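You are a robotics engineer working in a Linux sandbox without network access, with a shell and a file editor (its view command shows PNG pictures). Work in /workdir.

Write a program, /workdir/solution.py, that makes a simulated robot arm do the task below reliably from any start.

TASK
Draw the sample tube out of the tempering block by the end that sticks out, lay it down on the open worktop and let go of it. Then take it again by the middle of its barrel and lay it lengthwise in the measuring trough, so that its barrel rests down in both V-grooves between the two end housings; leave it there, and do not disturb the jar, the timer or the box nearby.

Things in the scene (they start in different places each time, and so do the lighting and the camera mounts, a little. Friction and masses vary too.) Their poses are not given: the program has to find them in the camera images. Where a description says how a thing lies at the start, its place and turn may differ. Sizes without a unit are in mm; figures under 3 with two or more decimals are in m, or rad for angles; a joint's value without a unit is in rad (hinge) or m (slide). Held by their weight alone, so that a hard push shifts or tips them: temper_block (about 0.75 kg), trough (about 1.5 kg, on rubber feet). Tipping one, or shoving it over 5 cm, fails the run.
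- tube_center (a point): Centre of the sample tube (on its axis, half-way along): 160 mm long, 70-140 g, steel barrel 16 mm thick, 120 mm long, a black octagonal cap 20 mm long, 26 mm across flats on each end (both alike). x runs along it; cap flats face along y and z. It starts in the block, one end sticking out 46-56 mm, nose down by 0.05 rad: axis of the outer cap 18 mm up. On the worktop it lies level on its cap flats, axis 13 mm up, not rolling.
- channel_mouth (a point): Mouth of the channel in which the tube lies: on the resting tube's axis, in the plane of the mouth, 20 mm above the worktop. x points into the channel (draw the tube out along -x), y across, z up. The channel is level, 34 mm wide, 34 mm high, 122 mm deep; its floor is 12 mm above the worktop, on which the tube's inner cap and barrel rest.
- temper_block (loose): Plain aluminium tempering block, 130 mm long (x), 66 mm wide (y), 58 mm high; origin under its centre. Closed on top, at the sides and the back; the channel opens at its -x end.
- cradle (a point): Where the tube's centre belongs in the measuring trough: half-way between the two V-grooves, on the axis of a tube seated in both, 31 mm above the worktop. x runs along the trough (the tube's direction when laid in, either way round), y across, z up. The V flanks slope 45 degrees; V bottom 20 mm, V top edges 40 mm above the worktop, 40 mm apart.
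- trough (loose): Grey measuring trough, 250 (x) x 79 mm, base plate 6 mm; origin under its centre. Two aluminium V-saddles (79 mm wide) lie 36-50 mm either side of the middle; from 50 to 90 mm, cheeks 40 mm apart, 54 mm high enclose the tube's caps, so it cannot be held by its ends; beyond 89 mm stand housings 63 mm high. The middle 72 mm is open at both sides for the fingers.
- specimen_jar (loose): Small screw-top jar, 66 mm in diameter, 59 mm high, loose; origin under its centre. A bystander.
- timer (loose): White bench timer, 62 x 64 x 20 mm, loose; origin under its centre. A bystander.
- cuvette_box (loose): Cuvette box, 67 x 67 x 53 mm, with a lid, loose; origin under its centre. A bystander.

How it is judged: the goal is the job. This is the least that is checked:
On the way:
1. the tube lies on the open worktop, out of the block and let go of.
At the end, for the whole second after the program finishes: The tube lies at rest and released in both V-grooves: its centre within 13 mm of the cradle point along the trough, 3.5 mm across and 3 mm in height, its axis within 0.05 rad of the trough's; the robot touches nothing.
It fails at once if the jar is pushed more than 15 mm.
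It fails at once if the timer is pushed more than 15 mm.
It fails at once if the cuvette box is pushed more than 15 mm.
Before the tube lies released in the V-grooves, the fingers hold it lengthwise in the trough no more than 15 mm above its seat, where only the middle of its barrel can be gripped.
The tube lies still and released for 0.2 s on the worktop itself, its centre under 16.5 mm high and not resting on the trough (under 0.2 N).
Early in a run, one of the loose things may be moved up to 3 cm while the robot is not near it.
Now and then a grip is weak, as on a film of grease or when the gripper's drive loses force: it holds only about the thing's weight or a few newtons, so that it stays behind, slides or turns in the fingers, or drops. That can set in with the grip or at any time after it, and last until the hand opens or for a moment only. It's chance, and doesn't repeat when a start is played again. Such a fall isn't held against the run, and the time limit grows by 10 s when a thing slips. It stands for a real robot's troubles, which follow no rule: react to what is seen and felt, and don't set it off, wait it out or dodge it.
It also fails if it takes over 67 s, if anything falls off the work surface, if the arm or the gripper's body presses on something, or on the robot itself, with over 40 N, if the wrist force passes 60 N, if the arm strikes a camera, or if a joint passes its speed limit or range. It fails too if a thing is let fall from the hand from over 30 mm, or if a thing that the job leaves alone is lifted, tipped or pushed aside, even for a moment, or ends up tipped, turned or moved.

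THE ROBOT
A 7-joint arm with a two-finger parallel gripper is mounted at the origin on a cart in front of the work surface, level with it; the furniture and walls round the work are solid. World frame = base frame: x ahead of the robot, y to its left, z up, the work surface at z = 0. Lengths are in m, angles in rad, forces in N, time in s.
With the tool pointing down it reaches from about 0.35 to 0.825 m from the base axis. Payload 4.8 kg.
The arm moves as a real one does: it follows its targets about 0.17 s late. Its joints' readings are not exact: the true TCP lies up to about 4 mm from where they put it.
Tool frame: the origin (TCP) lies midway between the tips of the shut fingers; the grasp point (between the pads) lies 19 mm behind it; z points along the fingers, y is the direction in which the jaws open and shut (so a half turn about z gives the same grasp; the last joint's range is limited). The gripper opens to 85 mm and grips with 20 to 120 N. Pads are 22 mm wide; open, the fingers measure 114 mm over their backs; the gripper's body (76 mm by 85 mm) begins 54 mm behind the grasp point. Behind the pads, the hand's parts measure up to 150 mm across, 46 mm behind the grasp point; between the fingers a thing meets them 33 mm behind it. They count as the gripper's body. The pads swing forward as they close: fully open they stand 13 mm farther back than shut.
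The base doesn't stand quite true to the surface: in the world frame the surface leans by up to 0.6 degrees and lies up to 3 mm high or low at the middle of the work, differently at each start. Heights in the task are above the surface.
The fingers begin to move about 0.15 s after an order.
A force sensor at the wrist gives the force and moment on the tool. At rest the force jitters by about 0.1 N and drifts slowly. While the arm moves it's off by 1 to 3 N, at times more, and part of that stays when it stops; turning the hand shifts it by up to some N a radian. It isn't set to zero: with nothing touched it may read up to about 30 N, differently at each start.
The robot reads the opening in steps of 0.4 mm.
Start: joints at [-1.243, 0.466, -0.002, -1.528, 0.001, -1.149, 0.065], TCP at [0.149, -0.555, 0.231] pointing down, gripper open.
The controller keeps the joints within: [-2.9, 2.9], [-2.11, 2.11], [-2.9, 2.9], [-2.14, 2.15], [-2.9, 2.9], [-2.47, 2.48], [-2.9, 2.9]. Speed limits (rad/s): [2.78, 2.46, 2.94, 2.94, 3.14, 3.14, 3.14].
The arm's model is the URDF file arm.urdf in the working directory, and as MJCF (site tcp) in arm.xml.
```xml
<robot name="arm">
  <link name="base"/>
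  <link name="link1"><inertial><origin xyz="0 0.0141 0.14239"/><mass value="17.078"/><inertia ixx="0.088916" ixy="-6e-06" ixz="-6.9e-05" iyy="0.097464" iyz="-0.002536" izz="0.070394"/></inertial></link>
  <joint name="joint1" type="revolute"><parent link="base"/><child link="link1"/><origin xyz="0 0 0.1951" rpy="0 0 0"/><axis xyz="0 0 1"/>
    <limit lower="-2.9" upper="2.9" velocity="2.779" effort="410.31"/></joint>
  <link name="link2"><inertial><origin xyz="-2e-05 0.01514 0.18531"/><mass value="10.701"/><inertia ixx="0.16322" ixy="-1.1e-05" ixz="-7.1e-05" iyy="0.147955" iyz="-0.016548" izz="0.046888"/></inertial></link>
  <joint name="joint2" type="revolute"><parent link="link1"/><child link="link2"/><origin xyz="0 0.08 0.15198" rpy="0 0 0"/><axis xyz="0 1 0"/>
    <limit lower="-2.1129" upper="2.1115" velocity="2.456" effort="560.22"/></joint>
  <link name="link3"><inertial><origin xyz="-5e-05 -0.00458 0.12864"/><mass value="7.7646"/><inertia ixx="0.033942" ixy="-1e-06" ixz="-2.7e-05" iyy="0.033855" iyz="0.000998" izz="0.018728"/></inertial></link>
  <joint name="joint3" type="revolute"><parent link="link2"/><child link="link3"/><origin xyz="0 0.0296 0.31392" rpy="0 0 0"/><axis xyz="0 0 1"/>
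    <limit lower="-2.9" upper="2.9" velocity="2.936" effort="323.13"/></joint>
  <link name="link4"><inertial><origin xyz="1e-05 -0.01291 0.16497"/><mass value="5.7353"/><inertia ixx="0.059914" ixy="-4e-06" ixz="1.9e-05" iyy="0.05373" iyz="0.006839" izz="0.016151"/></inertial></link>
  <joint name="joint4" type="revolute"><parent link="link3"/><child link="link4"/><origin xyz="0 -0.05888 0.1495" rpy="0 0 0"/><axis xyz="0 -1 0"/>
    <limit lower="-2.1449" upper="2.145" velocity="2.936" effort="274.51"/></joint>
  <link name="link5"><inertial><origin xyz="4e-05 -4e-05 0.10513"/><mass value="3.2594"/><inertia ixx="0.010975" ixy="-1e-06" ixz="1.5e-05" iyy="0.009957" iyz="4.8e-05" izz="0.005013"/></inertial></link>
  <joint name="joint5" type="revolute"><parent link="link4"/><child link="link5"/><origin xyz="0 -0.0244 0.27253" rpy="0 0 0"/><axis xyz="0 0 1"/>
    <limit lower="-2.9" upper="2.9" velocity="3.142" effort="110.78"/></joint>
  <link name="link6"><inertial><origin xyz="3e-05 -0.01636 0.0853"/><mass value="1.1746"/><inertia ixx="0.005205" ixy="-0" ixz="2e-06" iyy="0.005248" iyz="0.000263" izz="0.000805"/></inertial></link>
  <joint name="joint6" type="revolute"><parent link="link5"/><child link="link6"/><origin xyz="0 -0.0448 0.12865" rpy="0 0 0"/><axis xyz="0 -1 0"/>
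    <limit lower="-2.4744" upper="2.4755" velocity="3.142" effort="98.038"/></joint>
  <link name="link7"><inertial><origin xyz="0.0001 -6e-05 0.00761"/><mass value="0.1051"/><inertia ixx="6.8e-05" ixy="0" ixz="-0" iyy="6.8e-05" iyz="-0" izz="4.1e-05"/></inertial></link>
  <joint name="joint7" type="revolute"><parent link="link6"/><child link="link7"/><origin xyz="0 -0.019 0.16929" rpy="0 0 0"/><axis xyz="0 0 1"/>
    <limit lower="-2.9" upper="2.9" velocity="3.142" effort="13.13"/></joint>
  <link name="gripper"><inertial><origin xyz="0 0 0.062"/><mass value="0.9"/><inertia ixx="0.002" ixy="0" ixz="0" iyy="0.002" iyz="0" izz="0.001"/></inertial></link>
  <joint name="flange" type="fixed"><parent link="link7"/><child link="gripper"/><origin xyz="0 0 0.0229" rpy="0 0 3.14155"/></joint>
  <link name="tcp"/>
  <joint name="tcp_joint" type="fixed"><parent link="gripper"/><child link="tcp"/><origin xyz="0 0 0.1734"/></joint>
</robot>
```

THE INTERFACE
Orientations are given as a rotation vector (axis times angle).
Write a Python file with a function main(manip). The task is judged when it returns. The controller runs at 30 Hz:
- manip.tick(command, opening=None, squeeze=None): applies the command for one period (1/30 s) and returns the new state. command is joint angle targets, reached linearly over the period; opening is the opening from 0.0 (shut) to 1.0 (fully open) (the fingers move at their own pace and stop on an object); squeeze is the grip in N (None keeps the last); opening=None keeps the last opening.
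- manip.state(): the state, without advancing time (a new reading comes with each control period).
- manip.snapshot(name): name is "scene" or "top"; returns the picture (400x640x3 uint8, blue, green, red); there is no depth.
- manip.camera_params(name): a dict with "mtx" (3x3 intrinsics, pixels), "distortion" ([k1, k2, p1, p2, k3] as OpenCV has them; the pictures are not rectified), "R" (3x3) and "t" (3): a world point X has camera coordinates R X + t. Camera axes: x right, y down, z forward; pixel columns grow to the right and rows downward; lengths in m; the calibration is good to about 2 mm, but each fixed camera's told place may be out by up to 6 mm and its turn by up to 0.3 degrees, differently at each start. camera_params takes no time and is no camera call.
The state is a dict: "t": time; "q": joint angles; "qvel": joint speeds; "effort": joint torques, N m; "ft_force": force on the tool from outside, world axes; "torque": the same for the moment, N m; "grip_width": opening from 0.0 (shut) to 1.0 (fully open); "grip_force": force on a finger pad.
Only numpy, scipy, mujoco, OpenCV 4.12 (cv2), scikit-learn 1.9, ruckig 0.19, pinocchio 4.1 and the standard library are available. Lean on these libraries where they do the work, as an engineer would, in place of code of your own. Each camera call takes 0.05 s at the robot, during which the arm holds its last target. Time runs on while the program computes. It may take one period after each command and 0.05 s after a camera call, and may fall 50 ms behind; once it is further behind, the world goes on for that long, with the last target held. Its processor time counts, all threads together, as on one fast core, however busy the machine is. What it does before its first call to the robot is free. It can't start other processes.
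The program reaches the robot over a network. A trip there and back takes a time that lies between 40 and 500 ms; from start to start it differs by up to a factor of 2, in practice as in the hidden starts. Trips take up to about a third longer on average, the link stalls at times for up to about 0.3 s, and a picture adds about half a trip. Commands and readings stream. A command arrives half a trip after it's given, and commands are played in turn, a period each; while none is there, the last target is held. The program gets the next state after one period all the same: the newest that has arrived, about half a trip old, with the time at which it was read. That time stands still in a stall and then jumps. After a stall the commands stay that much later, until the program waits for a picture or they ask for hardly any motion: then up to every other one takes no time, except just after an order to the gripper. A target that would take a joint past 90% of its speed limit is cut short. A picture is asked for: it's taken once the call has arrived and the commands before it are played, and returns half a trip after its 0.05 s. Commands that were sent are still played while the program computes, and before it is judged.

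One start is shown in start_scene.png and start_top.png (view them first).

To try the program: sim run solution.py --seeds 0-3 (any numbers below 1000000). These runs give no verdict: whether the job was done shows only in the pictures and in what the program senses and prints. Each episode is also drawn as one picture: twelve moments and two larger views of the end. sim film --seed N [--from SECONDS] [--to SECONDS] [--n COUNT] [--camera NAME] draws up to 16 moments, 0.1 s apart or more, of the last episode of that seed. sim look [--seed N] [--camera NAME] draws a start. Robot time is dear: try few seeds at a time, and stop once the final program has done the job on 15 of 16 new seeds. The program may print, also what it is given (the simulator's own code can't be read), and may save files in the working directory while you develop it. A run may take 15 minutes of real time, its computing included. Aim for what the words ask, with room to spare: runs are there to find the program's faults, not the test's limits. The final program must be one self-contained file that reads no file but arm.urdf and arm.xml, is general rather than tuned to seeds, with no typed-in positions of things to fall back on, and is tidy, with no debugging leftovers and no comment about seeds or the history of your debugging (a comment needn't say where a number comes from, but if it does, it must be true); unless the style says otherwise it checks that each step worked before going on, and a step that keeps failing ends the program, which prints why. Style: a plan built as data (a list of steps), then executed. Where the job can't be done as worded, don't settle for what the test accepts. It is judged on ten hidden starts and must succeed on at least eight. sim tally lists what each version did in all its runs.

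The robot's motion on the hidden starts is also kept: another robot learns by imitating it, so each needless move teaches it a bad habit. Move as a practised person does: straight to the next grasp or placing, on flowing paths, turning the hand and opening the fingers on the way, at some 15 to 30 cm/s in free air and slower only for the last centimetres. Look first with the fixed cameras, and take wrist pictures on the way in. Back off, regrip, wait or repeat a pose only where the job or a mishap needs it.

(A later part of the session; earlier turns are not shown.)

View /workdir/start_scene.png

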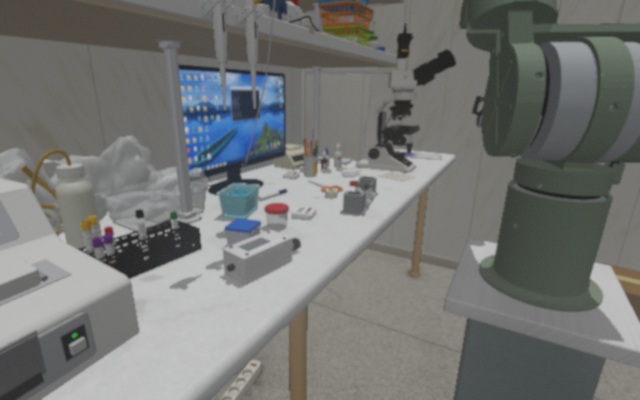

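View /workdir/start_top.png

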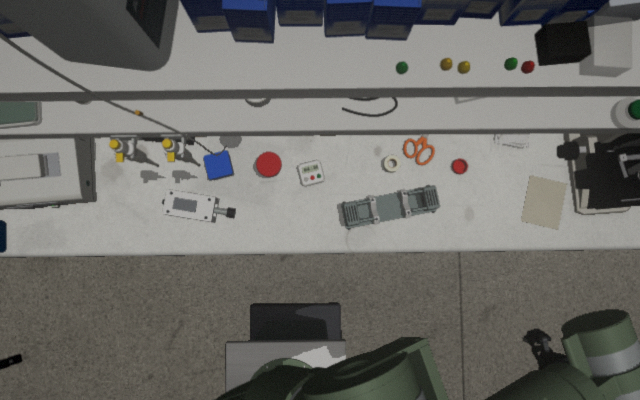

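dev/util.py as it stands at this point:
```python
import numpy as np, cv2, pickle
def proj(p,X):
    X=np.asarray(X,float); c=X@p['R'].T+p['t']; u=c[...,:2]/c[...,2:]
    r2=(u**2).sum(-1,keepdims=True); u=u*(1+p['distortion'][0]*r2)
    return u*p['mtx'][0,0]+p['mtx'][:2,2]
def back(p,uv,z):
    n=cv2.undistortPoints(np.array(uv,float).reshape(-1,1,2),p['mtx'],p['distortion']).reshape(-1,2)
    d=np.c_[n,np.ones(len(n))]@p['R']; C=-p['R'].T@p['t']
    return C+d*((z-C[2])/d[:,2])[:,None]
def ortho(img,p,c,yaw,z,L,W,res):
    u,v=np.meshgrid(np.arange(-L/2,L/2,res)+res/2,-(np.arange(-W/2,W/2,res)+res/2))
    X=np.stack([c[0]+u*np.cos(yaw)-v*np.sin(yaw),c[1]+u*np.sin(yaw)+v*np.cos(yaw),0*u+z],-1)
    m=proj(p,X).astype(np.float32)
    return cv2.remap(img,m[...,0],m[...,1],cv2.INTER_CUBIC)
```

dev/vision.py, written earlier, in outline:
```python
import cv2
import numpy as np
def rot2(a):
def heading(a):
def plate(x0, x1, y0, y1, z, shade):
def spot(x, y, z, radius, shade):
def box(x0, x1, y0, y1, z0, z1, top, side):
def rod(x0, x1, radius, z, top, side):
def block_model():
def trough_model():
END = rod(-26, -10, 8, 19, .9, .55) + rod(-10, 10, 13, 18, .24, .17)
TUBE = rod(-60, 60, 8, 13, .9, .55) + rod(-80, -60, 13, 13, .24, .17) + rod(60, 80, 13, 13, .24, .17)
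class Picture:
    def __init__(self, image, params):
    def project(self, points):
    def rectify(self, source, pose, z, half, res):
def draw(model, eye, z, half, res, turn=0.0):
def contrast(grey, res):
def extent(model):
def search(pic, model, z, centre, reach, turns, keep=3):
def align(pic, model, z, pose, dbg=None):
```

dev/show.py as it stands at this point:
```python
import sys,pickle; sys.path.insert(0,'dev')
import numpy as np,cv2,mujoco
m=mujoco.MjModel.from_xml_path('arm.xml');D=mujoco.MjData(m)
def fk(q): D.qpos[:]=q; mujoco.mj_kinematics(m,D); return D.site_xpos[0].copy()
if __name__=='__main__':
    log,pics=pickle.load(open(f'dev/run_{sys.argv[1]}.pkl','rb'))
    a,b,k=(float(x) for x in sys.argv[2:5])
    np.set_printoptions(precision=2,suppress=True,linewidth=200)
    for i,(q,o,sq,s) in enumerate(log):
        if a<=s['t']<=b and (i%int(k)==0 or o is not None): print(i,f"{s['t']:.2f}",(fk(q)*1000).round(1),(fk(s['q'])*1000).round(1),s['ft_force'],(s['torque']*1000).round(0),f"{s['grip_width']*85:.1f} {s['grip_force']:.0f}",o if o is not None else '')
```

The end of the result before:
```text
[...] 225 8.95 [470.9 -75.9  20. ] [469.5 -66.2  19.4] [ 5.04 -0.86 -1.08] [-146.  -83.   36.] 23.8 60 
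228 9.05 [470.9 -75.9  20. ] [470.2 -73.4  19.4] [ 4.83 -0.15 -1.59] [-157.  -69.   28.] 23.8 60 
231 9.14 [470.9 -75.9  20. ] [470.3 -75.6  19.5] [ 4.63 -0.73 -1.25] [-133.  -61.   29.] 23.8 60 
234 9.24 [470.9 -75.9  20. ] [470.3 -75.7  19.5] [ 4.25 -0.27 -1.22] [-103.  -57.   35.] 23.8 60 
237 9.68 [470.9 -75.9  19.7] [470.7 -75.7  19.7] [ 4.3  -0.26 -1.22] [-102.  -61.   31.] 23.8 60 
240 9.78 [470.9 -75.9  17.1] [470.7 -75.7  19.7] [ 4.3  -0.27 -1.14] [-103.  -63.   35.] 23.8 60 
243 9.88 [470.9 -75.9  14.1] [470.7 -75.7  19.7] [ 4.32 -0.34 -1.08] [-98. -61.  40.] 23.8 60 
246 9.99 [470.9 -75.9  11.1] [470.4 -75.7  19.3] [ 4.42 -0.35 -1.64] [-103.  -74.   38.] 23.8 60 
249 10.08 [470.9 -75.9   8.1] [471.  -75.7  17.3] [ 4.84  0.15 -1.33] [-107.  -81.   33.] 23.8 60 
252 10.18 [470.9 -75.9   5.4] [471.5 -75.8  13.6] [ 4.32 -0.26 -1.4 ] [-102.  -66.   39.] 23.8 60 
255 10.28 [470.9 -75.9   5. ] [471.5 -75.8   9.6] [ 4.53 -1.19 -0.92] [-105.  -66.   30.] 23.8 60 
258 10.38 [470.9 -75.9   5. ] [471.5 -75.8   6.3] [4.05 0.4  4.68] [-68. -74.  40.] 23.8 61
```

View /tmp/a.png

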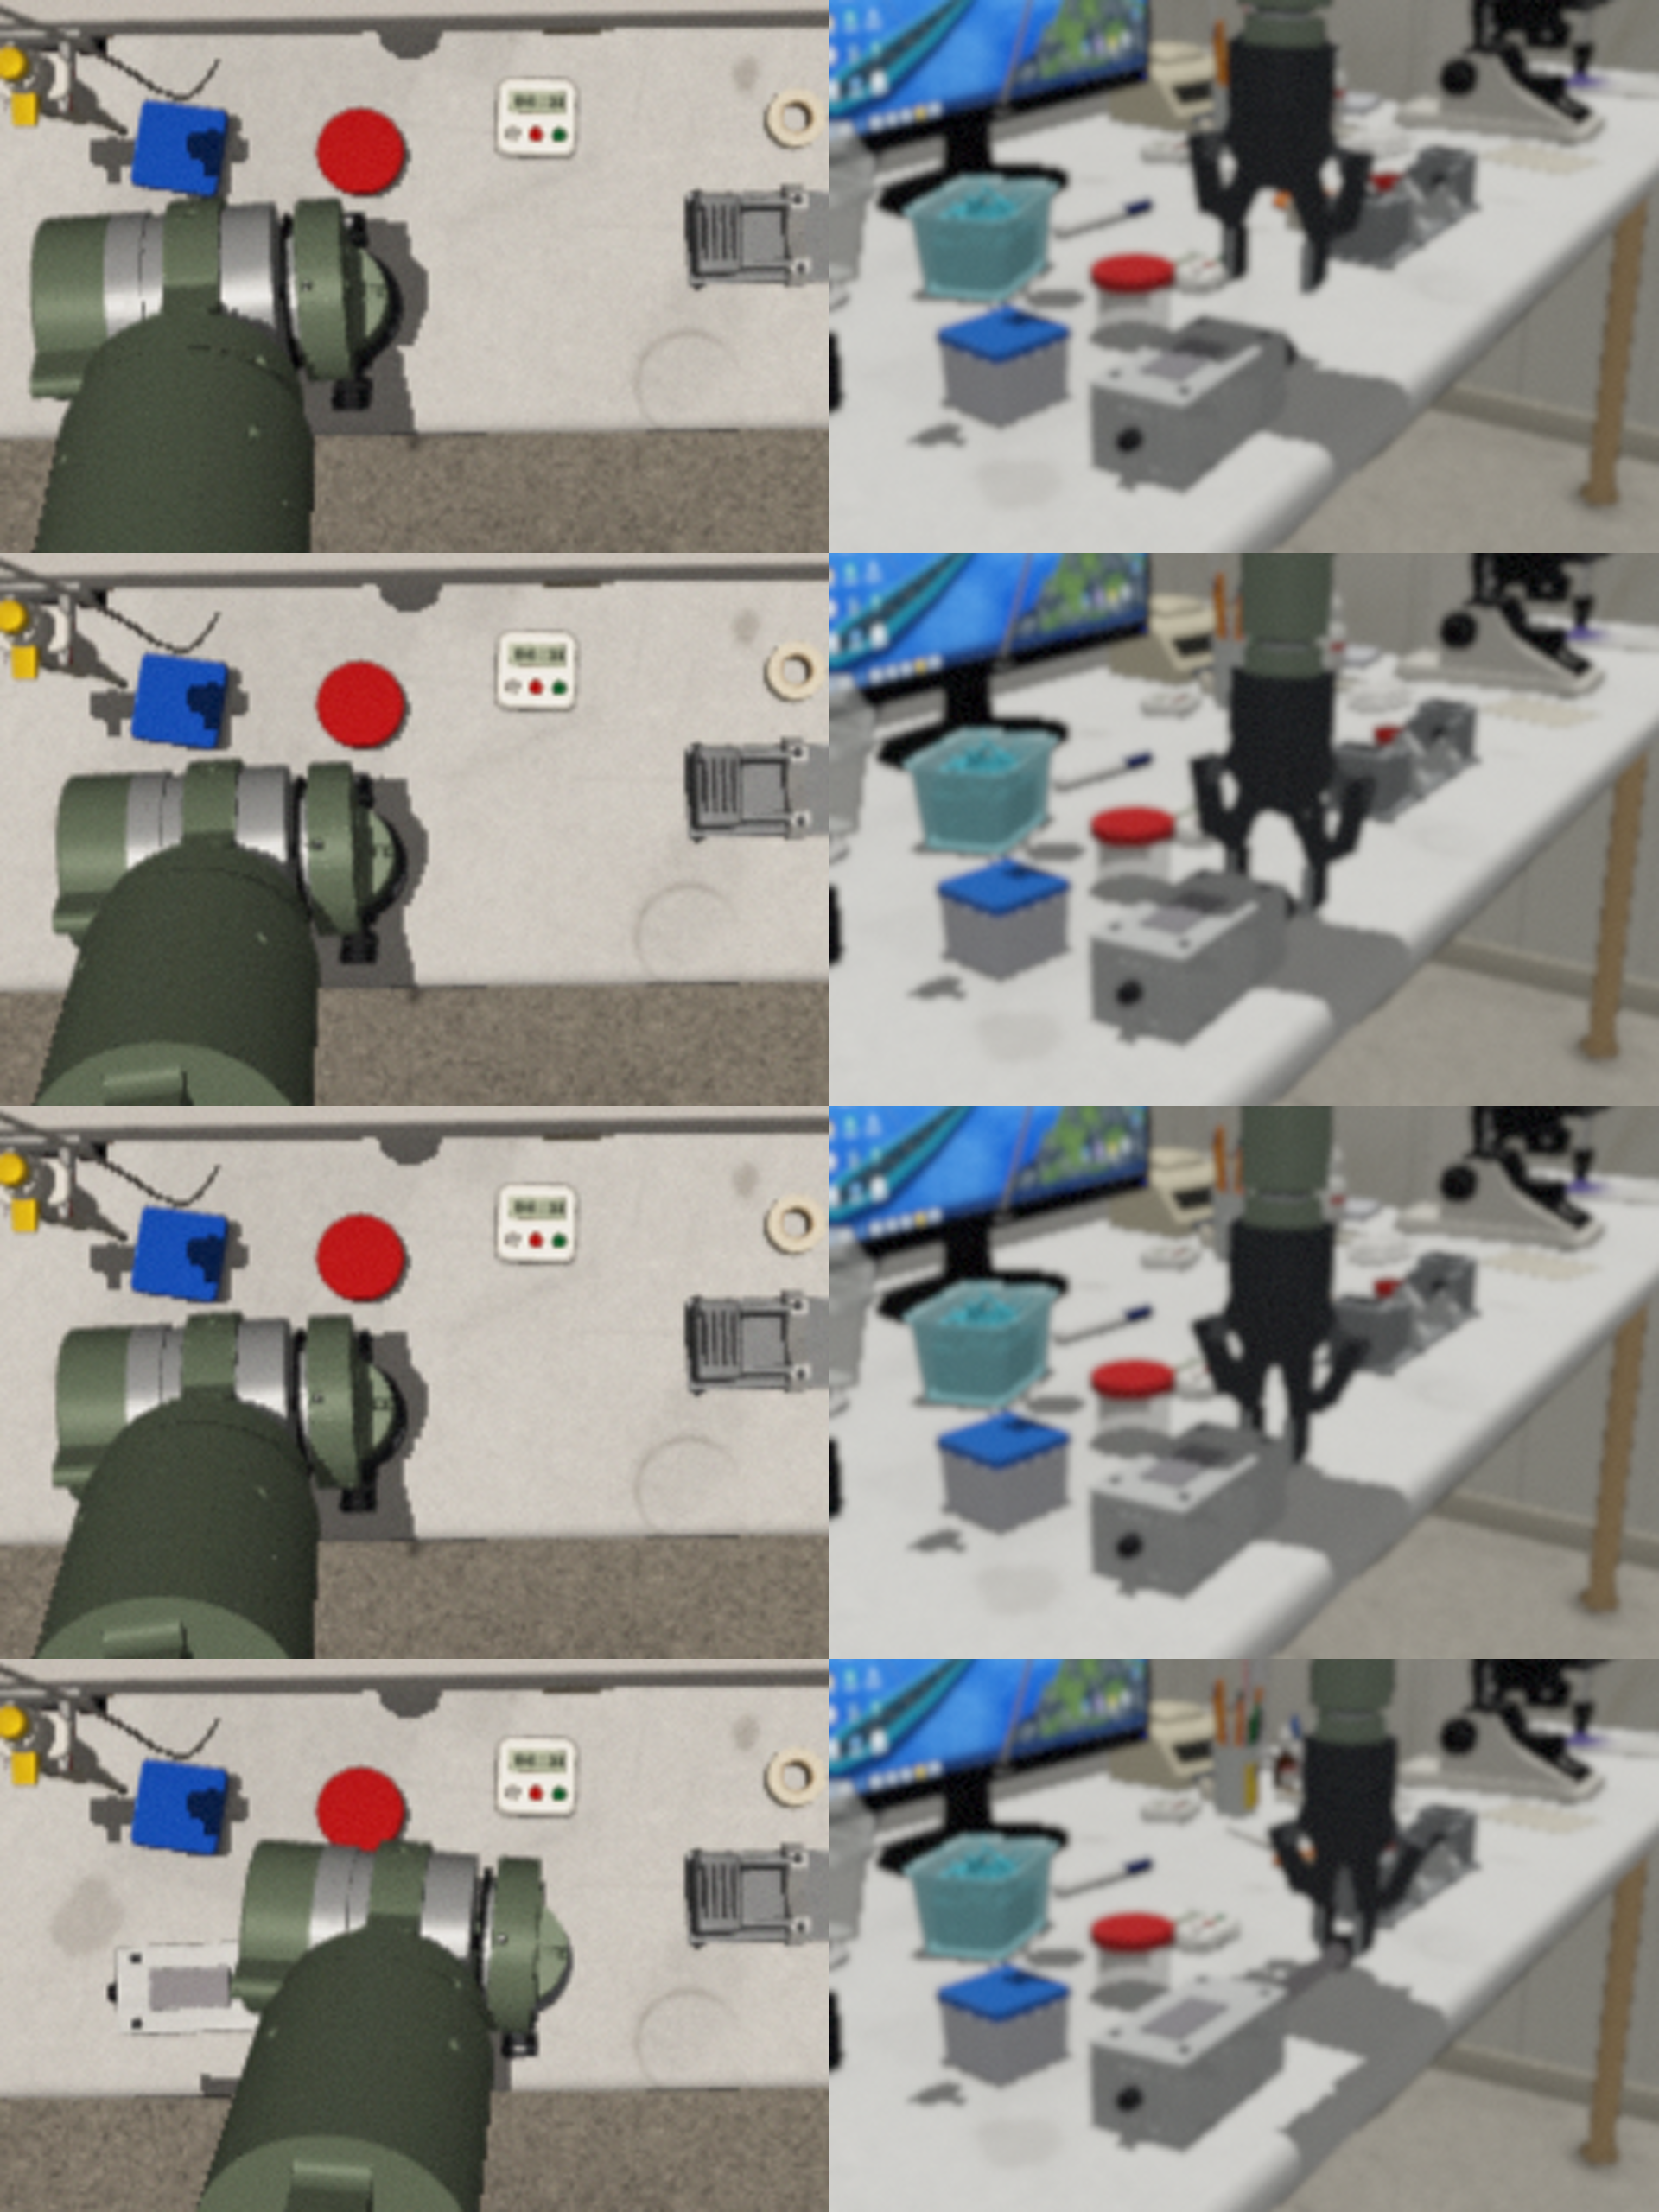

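```bash
cd /workdir; python - <<'E'
import pickle,numpy as np,cv2,sys
sys.path.insert(0,'dev')
log,pics=pickle.load(open('dev/run_0.pkl','rb'))
Q=np.array([l[0] for l in log]);q=np.array([l[3]['q'] for l in log]);t=np.array([l[3]['t'] for l in log])
im=np.full((1400,1600,3),255,np.uint8)
for j in range(7):
    best=min((np.std(np.interp(np.arange(len(Q))-d,np.arange(len(Q)),Q[:,j])[20:105]-q[20:105,j]),d) for d in np.arange(4,10,.1)); print(j,best)
    e=q[:,j]-np.interp(np.arange(len(Q))-7.2,np.arange(len(Q)),Q[:,j]); v=np.gradient(np.interp(np.arange(len(Q))-7.2,np.arange(len(Q)),Q[:,j]))*30
    x=np.arange(len(Q))*6;y0=100+200*j
    cv2.line(im,(0,y0),(1600,y0),(200,200,200))
    cv2.polylines(im,[np.c_[x,y0-e*1e4].astype(np.int32)],0,(0,0,255)); cv2.polylines(im,[np.c_[x,y0-v*150].astype(np.int32)],0,(255,0,0))
cv2.imwrite('/tmp/a.png',im)
from util import *
from vision import rot2,heading
L=pickle.load(open('dev/looks.pkl','rb'));P=pickle.load(open('dev/poses1.pkl','rb'));P0=pickle.load(open('dev/poses0.pkl','rb'))
rows=[]
for s,(im,p) in L.items():
    if s in(47,53):continue
    b,tr,e=P[s]; tr=P0['trough'][s]
    hsv=cv2.cvtColor(im,cv2.COLOR_BGR2HSV); r=[]
    for m,z in((((hsv[...,0]<8)|(hsv[...,0]>170))&(hsv[...,1]>130),.059),((hsv[...,0]>100)&(hsv[...,0]<125)&(hsv[...,1]>130),.053)):
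        m[:130]=0;m[260:]=0;m[:,:150]=0;m[:,430:]=0
        n,lab,st,c=cv2.connectedComponentsWithStats(m.astype(np.uint8)); k=1+st[1:,4].argmax(); r.append(rot2(np.pi-b[2])@(back(p,c[k],z)[0,:2]-e[:2]))
    d=-heading(b[2]); out=b[:2]+d*(.065+.15+.005)
    te=rot2(np.pi-b[2])@(tr[:2]-.125*heading(tr[2])-(b[:2]+.065*d))
    rows.append(np.r_[s,out*1e3,np.linalg.norm(out)*1e3,r[0]*1e3,r[1]*1e3,te*1e3])
R=np.array(rows).round().astype(int); np.set_printoptions(linewidth=200)
print('seed outx outy r | jar along,lat | box | trough end from mouth')
for c in(3,5,7,8): print(R[np.argsort(R[:,c])[:7]])
E
```

View /tmp/a.png

```text
0 (np.float64(0.0017712042219441674), np.float64(7.399999999999988))
1 (np.float64(0.0027612650371297547), np.float64(7.999999999999986))
2 (np.float64(1.7526199711191562e-05), np.float64(4.0))
3 (np.float64(0.004030146239772768), np.float64(7.999999999999986))
4 (np.float64(0.0007605389391414616), np.float64(7.699999999999987))
5 (np.float64(0.0021517646129759717), np.float64(7.199999999999989))
6 (np.float64(0.003937207463838565), np.float64(7.299999999999988))
seed outx outy r | jar along,lat | box | trough end from mouth
[[  15  407   16  407   43  188 -100  176  333   88]
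 [  19  409    0  409   50  196  -76  171  248   75]
 [  12  414  -81  421  -24  136 -149  171  180   87]
 [  29  427  -25  427   39  164  -95  184  257   23]
 [   5  428  -56  432  -28  172 -119  177  266  104]
 [   4  426  -87  434  -84  163 -186  147  168   70]
 [  39  429  -76  436  -39  140 -143  181  190   39]]
[[   7  455  -34  456  114    2  -84  133  332   74]
 [  14  547   -1  547   81   56  -62  105  329  -21]
 [  48  515   -6  516   83   60  -55  104  390  -39]
 [  45  496    3  496   85   67  -21  128  340  -63]
 [   9  518  -15  519   48   72  -71  124  302  -49]
 [  33  468  -71  473    1   80 -127  119  213   56]
 [  37  535 -107  545   -7   80 -143  108  267  -71]]
[[  56  531  -58  534   34   82 -100  100  271  -97]
 [  57  507  -20  507   -3   91 -102  100  246   -7]
 [  48  515   -6  516   83   60  -55  104  390  -39]
 [  14  547   -1  547   81   56  -62  105  329  -21]
 [  37  535 -107  545   -7   80 -143  108  267  -71]
 [  20  498 -119  512  -29  101 -169  114  246  -30]
 [   0  448  -56  451   -4  131 -116  116  250   76]]
[[   4  426  -87  434  -84  163 -186  147  168   70]
 [  12  414  -81  421  -24  136 -149  171  180   87]
 [  10  435  -60  439  -24  145 -145  140  183   82]
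 [  34  456  -83  463    8  149 -125  163  187  -25]
 [  54  451  -46  453   17  141 -107  180  188   20]
 [  52  438  -77  445  -54  113 -172  128  189   10]
 [  39  429  -76  436  -39  140 -143  181  190   39]]
```

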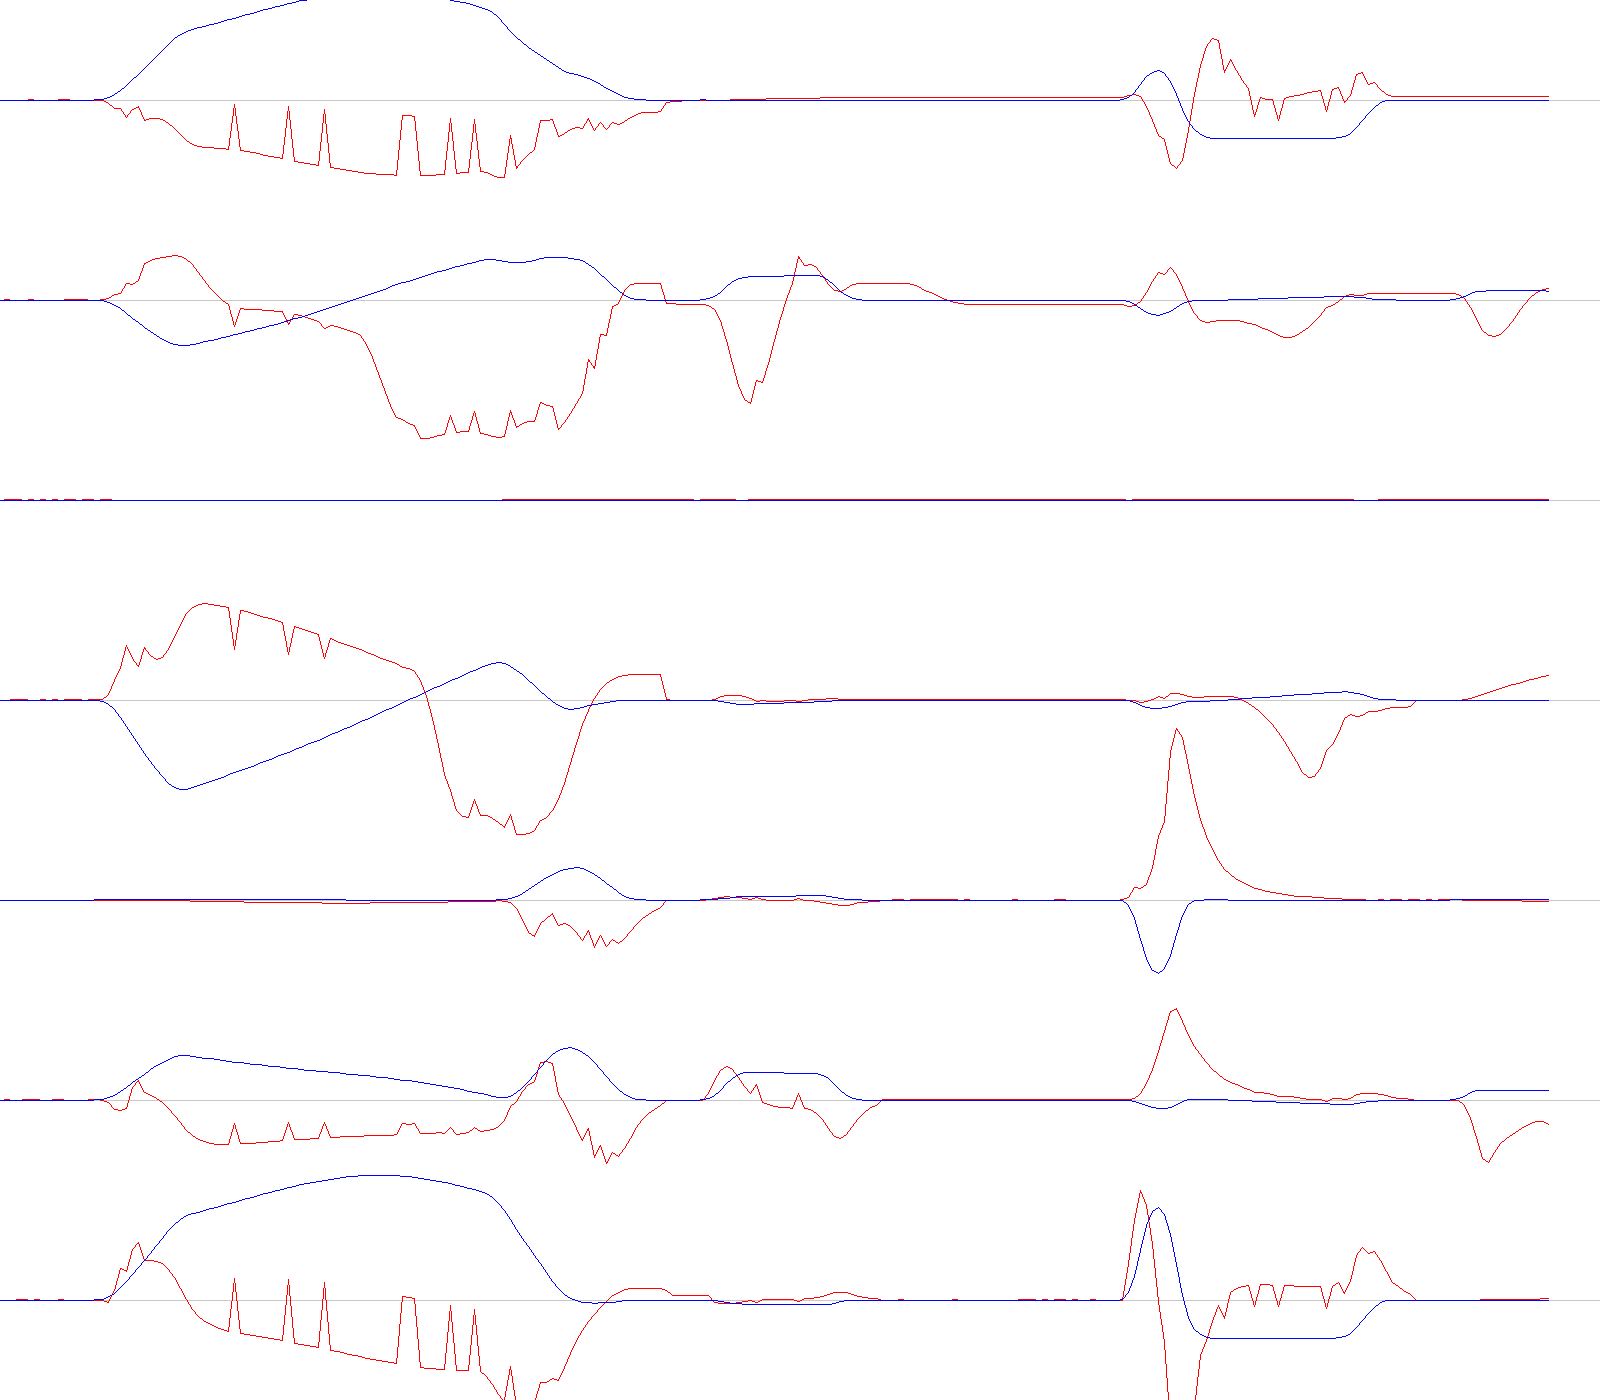

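```bash
cd /workdir; python - <<'E'
import pickle,numpy as np,cv2,sys
sys.path.insert(0,'dev')
from util import *
L=pickle.load(open('dev/looks.pkl','rb'))
A=[]
for s,(im,p) in L.items():
    f=im.astype(float)+5; g=f[...,1]/np.maximum(f[...,2],1); r=f[...,2]/f[...,1]
    g=cv2.GaussianBlur(g,(0,0),.7); g[:140]=0;g[215:]=0;g[:,:270]=0;g[:,370:]=0
    v,u=np.unravel_index(g.argmax(),g.shape); w=g[v-2:v+3,u-2:u+3]; w=np.maximum(w-np.median(g[v-6:v+7,u-6:u+7]),0)**2; gc=np.array([u,v])+[(w.sum(0)*np.arange(-2,3)).sum()/w.sum(),(w.sum(1)*np.arange(-2,3)).sum()/w.sum()]
    R=r[v-9:v+10,u-9:u+10]; w=np.maximum(R-np.median(R)-.15,0)**2; rc=np.array([u,v])+[(w.sum(0)*np.arange(-9,10)).sum()/w.sum(),(w.sum(1)*np.arange(-9,10)).sum()/w.sum()]
    G,Rr=back(p,[gc,rc],.021); d=G-Rr
    if abs(np.linalg.norm(d)-.016)<.004: A.append(ortho(im,p,Rr[:2],np.arctan2(d[1],d[0]),.021,.12,.12,.0002))
print(len(A)); A=np.mean(A,0).astype(np.uint8)
for k in range(-5,6): cv2.putText(A,str(k*10),(295+k*50,25),0,.4,(0,0,255)); cv2.putText(A,str(k*10),(5,305-k*50),0,.4,(0,0,255))
log,pics=pickle.load(open('dev/run_0.pkl','rb'))
S=[p for p in pics if p[0]=='scene']
B=[cv2.resize((255*(S[i][1][130:230,270:360]/255)**.5).astype(np.uint8),None,fx=6,fy=6,interpolation=cv2.INTER_CUBIC) for i in (1,)]
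B+=[cv2.resize((255*(S[i][1][140:240,270:360]/255)**.5).astype(np.uint8),None,fx=6,fy=6,interpolation=cv2.INTER_CUBIC) for i in (3,)]
cv2.imwrite('/tmp/a.png',np.hstack([A]+B))
E
sim film --seed 3 --from 4.2 --to 4.3 --n 1
```

View /tmp/a.png

```text
58
picture: /workdir/pics/part_1_3.png
```

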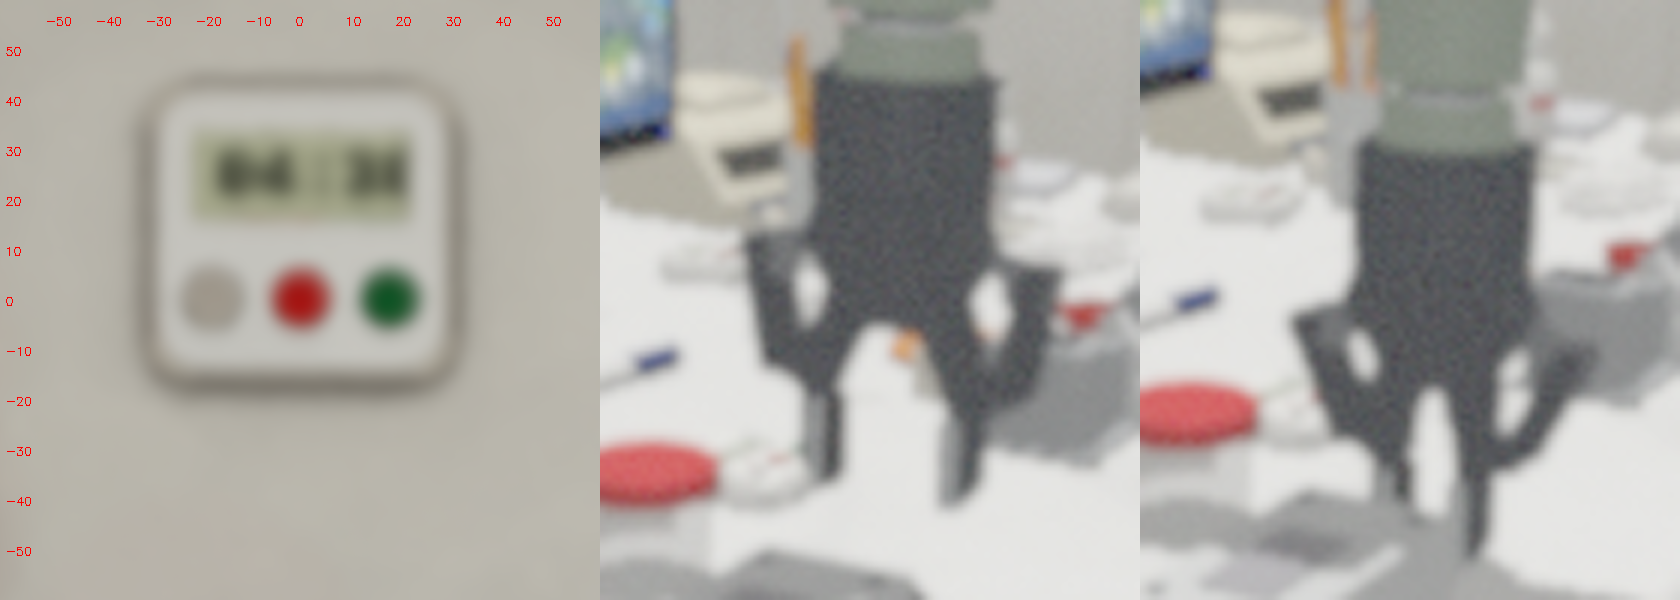

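```bash
cd /workdir; cat > dev/p1_models.py <<'E'
import itertools
from dataclasses import dataclass

import cv2
import mujoco
import numpy as np
import ruckig
from scipy.spatial.transform import Rotation

cv2.setNumThreads(1)

SIDES = (-1, 1)
QUADRANTS = list(itertools.product(SIDES, SIDES))


def rot2(angle):
    return np.array([[np.cos(angle), -np.sin(angle)], [np.sin(angle), np.cos(angle)]])


def heading(angle):
    return np.array([np.cos(angle), np.sin(angle)])


def orientation(pose):
    """Rotation matrix of a pose (x, y, z, yaw, pitch, roll)."""
    return Rotation.from_euler("ZYX", pose[3:]).as_matrix()


def placed(place, z=0.0):
    """The pose of something level at a place (x, y, yaw)."""
    return np.array([place[0], place[1], z, place[2], 0.0, 0.0])


# ---------------------------------------------------------------- how things look
# A look is a list of convex parts (corners, shade), painted in that order. The builders
# take mm, and a shade is a brightness as a share of the worktop's.

def hull(corners, shade):
    return [(np.array(corners, float) / 1000, shade)]


def plate(xs, ys, z, shade):
    return hull([(x, y, z) for x in xs for y in ys], shade)


def ring(radius, count=12):
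    return [radius * heading((k + 0.5) * 2 * np.pi / count) for k in range(count)]


def disc(x, y, z, radius, shade):
    return hull([(x + u, y + v, z) for u, v in ring(radius * 1.02)], shade)


def cuboid(xs, ys, zs, top, side):
    return hull(list(itertools.product(xs, ys, zs)), side) + plate(xs, ys, zs[1], top)


def rod(xs, radius, z, top, side):
    outline = [(x, u, z + v) for x in xs for u, v in ring(radius * 1.08, 8)]
    return hull(outline, side) + plate(xs, (-radius / 2, radius / 2), z + radius, top)


def block_look():
    parts = cuboid((-65, 65), (-33, 33), (0, 58), 1.03, 0.58) + plate((-20, 40), (-15, 15), 58, 0.62)
    for sx, sy in QUADRANTS:
        parts += disc(49.5 * sx, 24 * sy, 58.5, 3.6, 0.25)
    return parts + hull([(x, u, 30 + v) for x in (68, 75) for u, v in ring(7)], 0.2) * KNOB


def trough_look():
    parts = []
    for sx, sy in QUADRANTS:
        parts += disc(112 * sx, 31 * sy, 3, 7, 0.3)
    parts += cuboid((-125, 125), (-34, 34), (0, 6), 0.62, 0.5)
    for sx, sy in QUADRANTS:
        parts += cuboid((36 * sx, 50 * sx), (0, 30 * sy), (6, 20), 0.45, 0.45)
        parts += cuboid((50 * sx, 90 * sx), (20 * sy, 26 * sy), (6, 54), 0.7, 0.4)
        parts += cuboid((89 * sx, 122 * sx), (0, 29 * sy), (6, 63), 0.36, 0.36)
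    for sx, sy in QUADRANTS:
        for flank in (((0, 20), (20, 40)), ((39, 22), (30, 40))):
            parts += hull([(x * sx, y * sy, z) for x in (36, 50) for y, z in flank], 0.76)
        parts += plate((36 * sx, 50 * sx), (20 * sy, 31 * sy), 40, 1.0)
        parts += disc(43 * sx, 25.5 * sy, 41, 3, 0.35)
        parts += plate((50 * sx, 90 * sx), (20 * sy, 26 * sy), 54, 0.7)
    for sx in SIDES:
        parts += plate((89 * sx, 122 * sx), (-29, 29), 63, 0.68)
        for x in (95, 102, 109, 116):
            parts += plate((x * sx - 1.2, x * sx + 1.2), (-21, 21), 63, 0.28)
    return parts


def timer_look():
    parts = cuboid((-32, 32), (-32, 32), (0, 14), 0.75, 0.75) + plate((-29, 29), (-29, 29), 20, 1.05)
    parts += plate((-22, 22), (3, 22), 20, 0.85)
    for xs in ((-16, -2), (9, 21)):
        parts += plate(xs, (8, 18), 20, 0.4)
    for x, shade in ((-17.5, 0.8), (0, 0.35), (17.5, 0.33)):
        parts += disc(x, -13, 21, 5.8, shade)
    return parts


def tube_look(length=160):
    """The tube on the worktop, or only a length of it, with its origin in the +x cap."""
    parts = rod((max(10 - length, -130), -10), 8, 13, 0.9, 0.55) + rod((-10, 10), 13, 13, 0.24, 0.17)
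    return parts + (rod((-150, -130), 13, 13, 0.24, 0.17) if length == 160 else [])


def finger_joints(gap):
    """(Sideways, up from the shut tips) in mm of one finger's four-bar linkage, pads gap mm apart."""
    reach = gap / 2 - 5.5
    inner = np.array([13.2 + reach, 101.8 - np.sqrt(57.5 ** 2 - reach ** 2)])
    swing = 0.70 - np.arcsin(reach / 57.5)
    drive = np.array([30.6, 107.8])
    return np.array([13.2, 101.8]), inner, inner + (18, 6.5), drive + rot2(-swing) @ (31.5, 3.8), drive


def hand_look(gap):
    """The gripper about the shut fingertips: z up, the jaws along y."""
    palm, inner, outer, knuckle, drive = finger_joints(gap)
    parts = hull([(u, v, z) for z in (108, 172) for u, v in ring(38, 16)], 0.14)
    parts += cuboid((-30, 30), (-22, 22), (90, 110), 0.14, 0.14)
    links = [(palm, inner, 19, 5), (inner, outer, 13, 5.5), (outer, knuckle, 13, 5.5), (knuckle, drive, 9, 6)]
    for side in SIDES:
        for a, b, depth, radius in links:
            ends = [end + corner for end in (a, b) for corner in ring(radius, 8)]
            parts += hull([(x, side * y, z) for x in (-depth, depth) for y, z in ends], 0.14)
        parts += cuboid((-11, 11), (side * gap / 2, side * (gap / 2 + 7.5)), inner[1] - (44.5, 4), 0.2, 0.2)
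    return parts
KNOB=1
E
cat > dev/p2_vision.py <<'E'


# ---------------------------------------------------------------- seeing

def contrast(image, sigma):
    """Local contrast, squashed so that shadows and exposure count for little."""
    level = np.log(np.maximum(image, 0) + 0.05)
    return np.tanh((level - cv2.GaussianBlur(level, (0, 0), sigma)) / 0.2)


def paint(parts, to_pixels, backdrop, blur):
    """Paints a look over a backdrop. Returns the picture and where the look is in it."""
    fine = 4
    height, width = backdrop.shape
    shades = np.zeros((height * fine, width * fine), np.float32)
    pixels = to_pixels(np.vstack([corners for corners, _ in parts])) * fine + (fine - 1) / 2
    pixels = np.round(pixels * 16).astype(np.int32)
    first = 0
    for corners, shade in parts:
        cv2.fillConvexPoly(shades, cv2.convexHull(pixels[first:first + len(corners)]), shade, shift=4)
        first += len(corners)
    shades, cover = (cv2.GaussianBlur(cv2.resize(layer, (width, height), interpolation=cv2.INTER_AREA), (0, 0), blur)
                     for layer in (shades, np.sign(shades)))
    return shades + (1 - cover) * backdrop, cover > 0.02


class Picture:
    def __init__(self, image, params):
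        self.K, self.lens, self.R, self.t = (np.array(params[key], float) for key in ("mtx", "distortion", "R", "t"))
        blue, green, red = cv2.split(image.astype(np.float32) + 1)
        grey = 0.11 * blue + 0.59 * green + 0.3 * red
        self.layers = {"grey": grey / np.percentile(grey[::4, ::4], 85),
                       "red": np.minimum((green + 8) / (red + 8), 0.75) / 0.75,
                       "blue": np.minimum((red + 8) / (blue + 8), 0.75) / 0.75}

    def project(self, points):
        ray = points @ self.R.T + self.t
        flat = ray[..., :2] / ray[..., 2:]
        r2 = (flat * flat).sum(-1, keepdims=True)
        k1, k2, _, _, k3 = self.lens
        return flat * (1 + r2 * (k1 + r2 * (k2 + r2 * k3))) * np.diag(self.K)[:2] + self.K[:2, 2]

    def plan_view(self, layer, xs, ys, z):
        """The picture resampled on a level grid: columns along xs, rows along ys."""
        grid = np.stack(np.broadcast_arrays(xs[None], ys[:, None], z), -1)
        return cv2.remap(self.layers[layer], self.project(grid).astype(np.float32), None, cv2.INTER_LINEAR,
                         borderMode=cv2.BORDER_REPLICATE)

    def fit(self, parts, pose, moves, layer="grey", backdrop=None, slide=False, dbg=None):
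        """Adjusts a pose along the given moves (each about half a pixel) until the painted look agrees
        with the picture. Returns the agreement, 1 at best, and the pose."""
        def to_pixels(at):
            return lambda corners: self.project(corners @ orientation(at).T + at[:3])

        outline = to_pixels(pose)(np.vstack([corners for corners, _ in parts]))
        low = np.maximum(outline.min(0).astype(int) - 10, 0)
        high = outline.max(0).astype(int) + 11
        window = np.s_[low[1]:high[1], low[0]:high[0]]
        if min(self.layers[layer][window].shape) < 20:
            return 0.0, pose
        seen = contrast(self.layers[layer][window], 2.0)
        behind = np.ones_like(seen) if backdrop is None else backdrop.layers[layer][window]

        def expect(at):
            image, mask = paint(parts, lambda corners: to_pixels(at)(corners) - low, behind, 0.75)
            return contrast(image, 2.0), mask

        pose = np.array(pose, float)
        for turn in range(14):
            expected, mask = expect(pose)
            if turn % 5 == 0:
                slopes = np.dstack([expect(pose + move)[0] - expect(pose - move)[0] for move in moves]) / 2
            error = (seen - expected)[mask]
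            weighted = slopes[mask].T / (1 + (error / 0.4) ** 2)
            step = np.linalg.solve(weighted @ slopes[mask] + 1e-3 * np.eye(len(moves)), weighted @ error)
            pose += np.clip(1.4 * step, -2, 2) @ moves
            if np.abs(step).max() < 0.04:
                break
        if dbg is not None: dbg.append((expected*mask,seen))
        return float(np.nan_to_num(np.corrcoef(expected[mask], seen[mask])[0, 1])), pose
E
cat > dev/t2.py <<'E'
import pickle,time
exec(open('dev/p1_models.py').read()+open('dev/p2_vision.py').read())
import sys; sys.path.insert(0,'dev')
import show
def hand_pose(q):
    p=show.fk(q); R=show.D.site_xmat[0].reshape(3,3)@np.diag([1,-1,-1.]); return np.r_[p,Rotation.from_matrix(R).as_euler('ZYX')]
log,pics=pickle.load(open('dev/run_0.pkl','rb'))
S=[p for p in pics if p[0]=='scene']; first=Picture(*S[0][1:3]); D=[]
np.set_printoptions(precision=2,suppress=True)
def across(pic,p):
    ray=p[:3]+pic.R.T@pic.t; a=np.cross(ray,[0,0,1]); b=np.cross(a,ray); return np.array([np.r_[v/np.linalg.norm(v)*.001,0,0,0] for v in (a,b)])
for s in S[1:]:
    pic=Picture(*s[1:3]); p=hand_pose(s[3]['q']); t=time.time(); M=across(pic,p)
    sc,f=pic.fit(hand_look(s[3]['grip_width']*85),p,M,backdrop=first,dbg=D); print(sc,M@(f-p)*1e6,time.time()-t)
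b=placed([0.4628138,0.153951,1.60537366])
for s in S:
    pic=Picture(*s[1:3]); M=across(pic,b)
    sc,f=pic.fit(block_look(),b,M,dbg=D); print('block',sc,M@(f-b)*1e6)
def pad(a): return np.pad(a,((0,125-a.shape[0]),(0,0)))
im=np.vstack([np.hstack([pad(d[k]) for d in D[:1]+D[2:3]+D[4:6]]) for k in(0,1)])
cv2.imwrite('/tmp/a.png',cv2.resize((im*127+127).astype(np.uint8),None,fx=5,fy=5,interpolation=cv2.INTER_CUBIC))
E
python dev/t2.py
```

View /tmp/a.png

```text
0.341048287939754 [-0.86  0.05] 0.017388582229614258
0.3086562225122777 [-0.73 -0.03] 0.016213655471801758
0.3304773533769362 [-0.95  0.12] 0.01738739013671875
0.38952049457122245 [-1.11  0.28] 0.015550613403320312
block 0.37756541719683445 [-1.15 -0.69]
block 0.25493761807848886 [-0.89 -0.74]
block 0.23592429481199337 [-0.93 -0.76]
block 0.18070777296644724 [-0.72 -0.72]
block 0.31450688575577745 [-0.9  -0.64]
```

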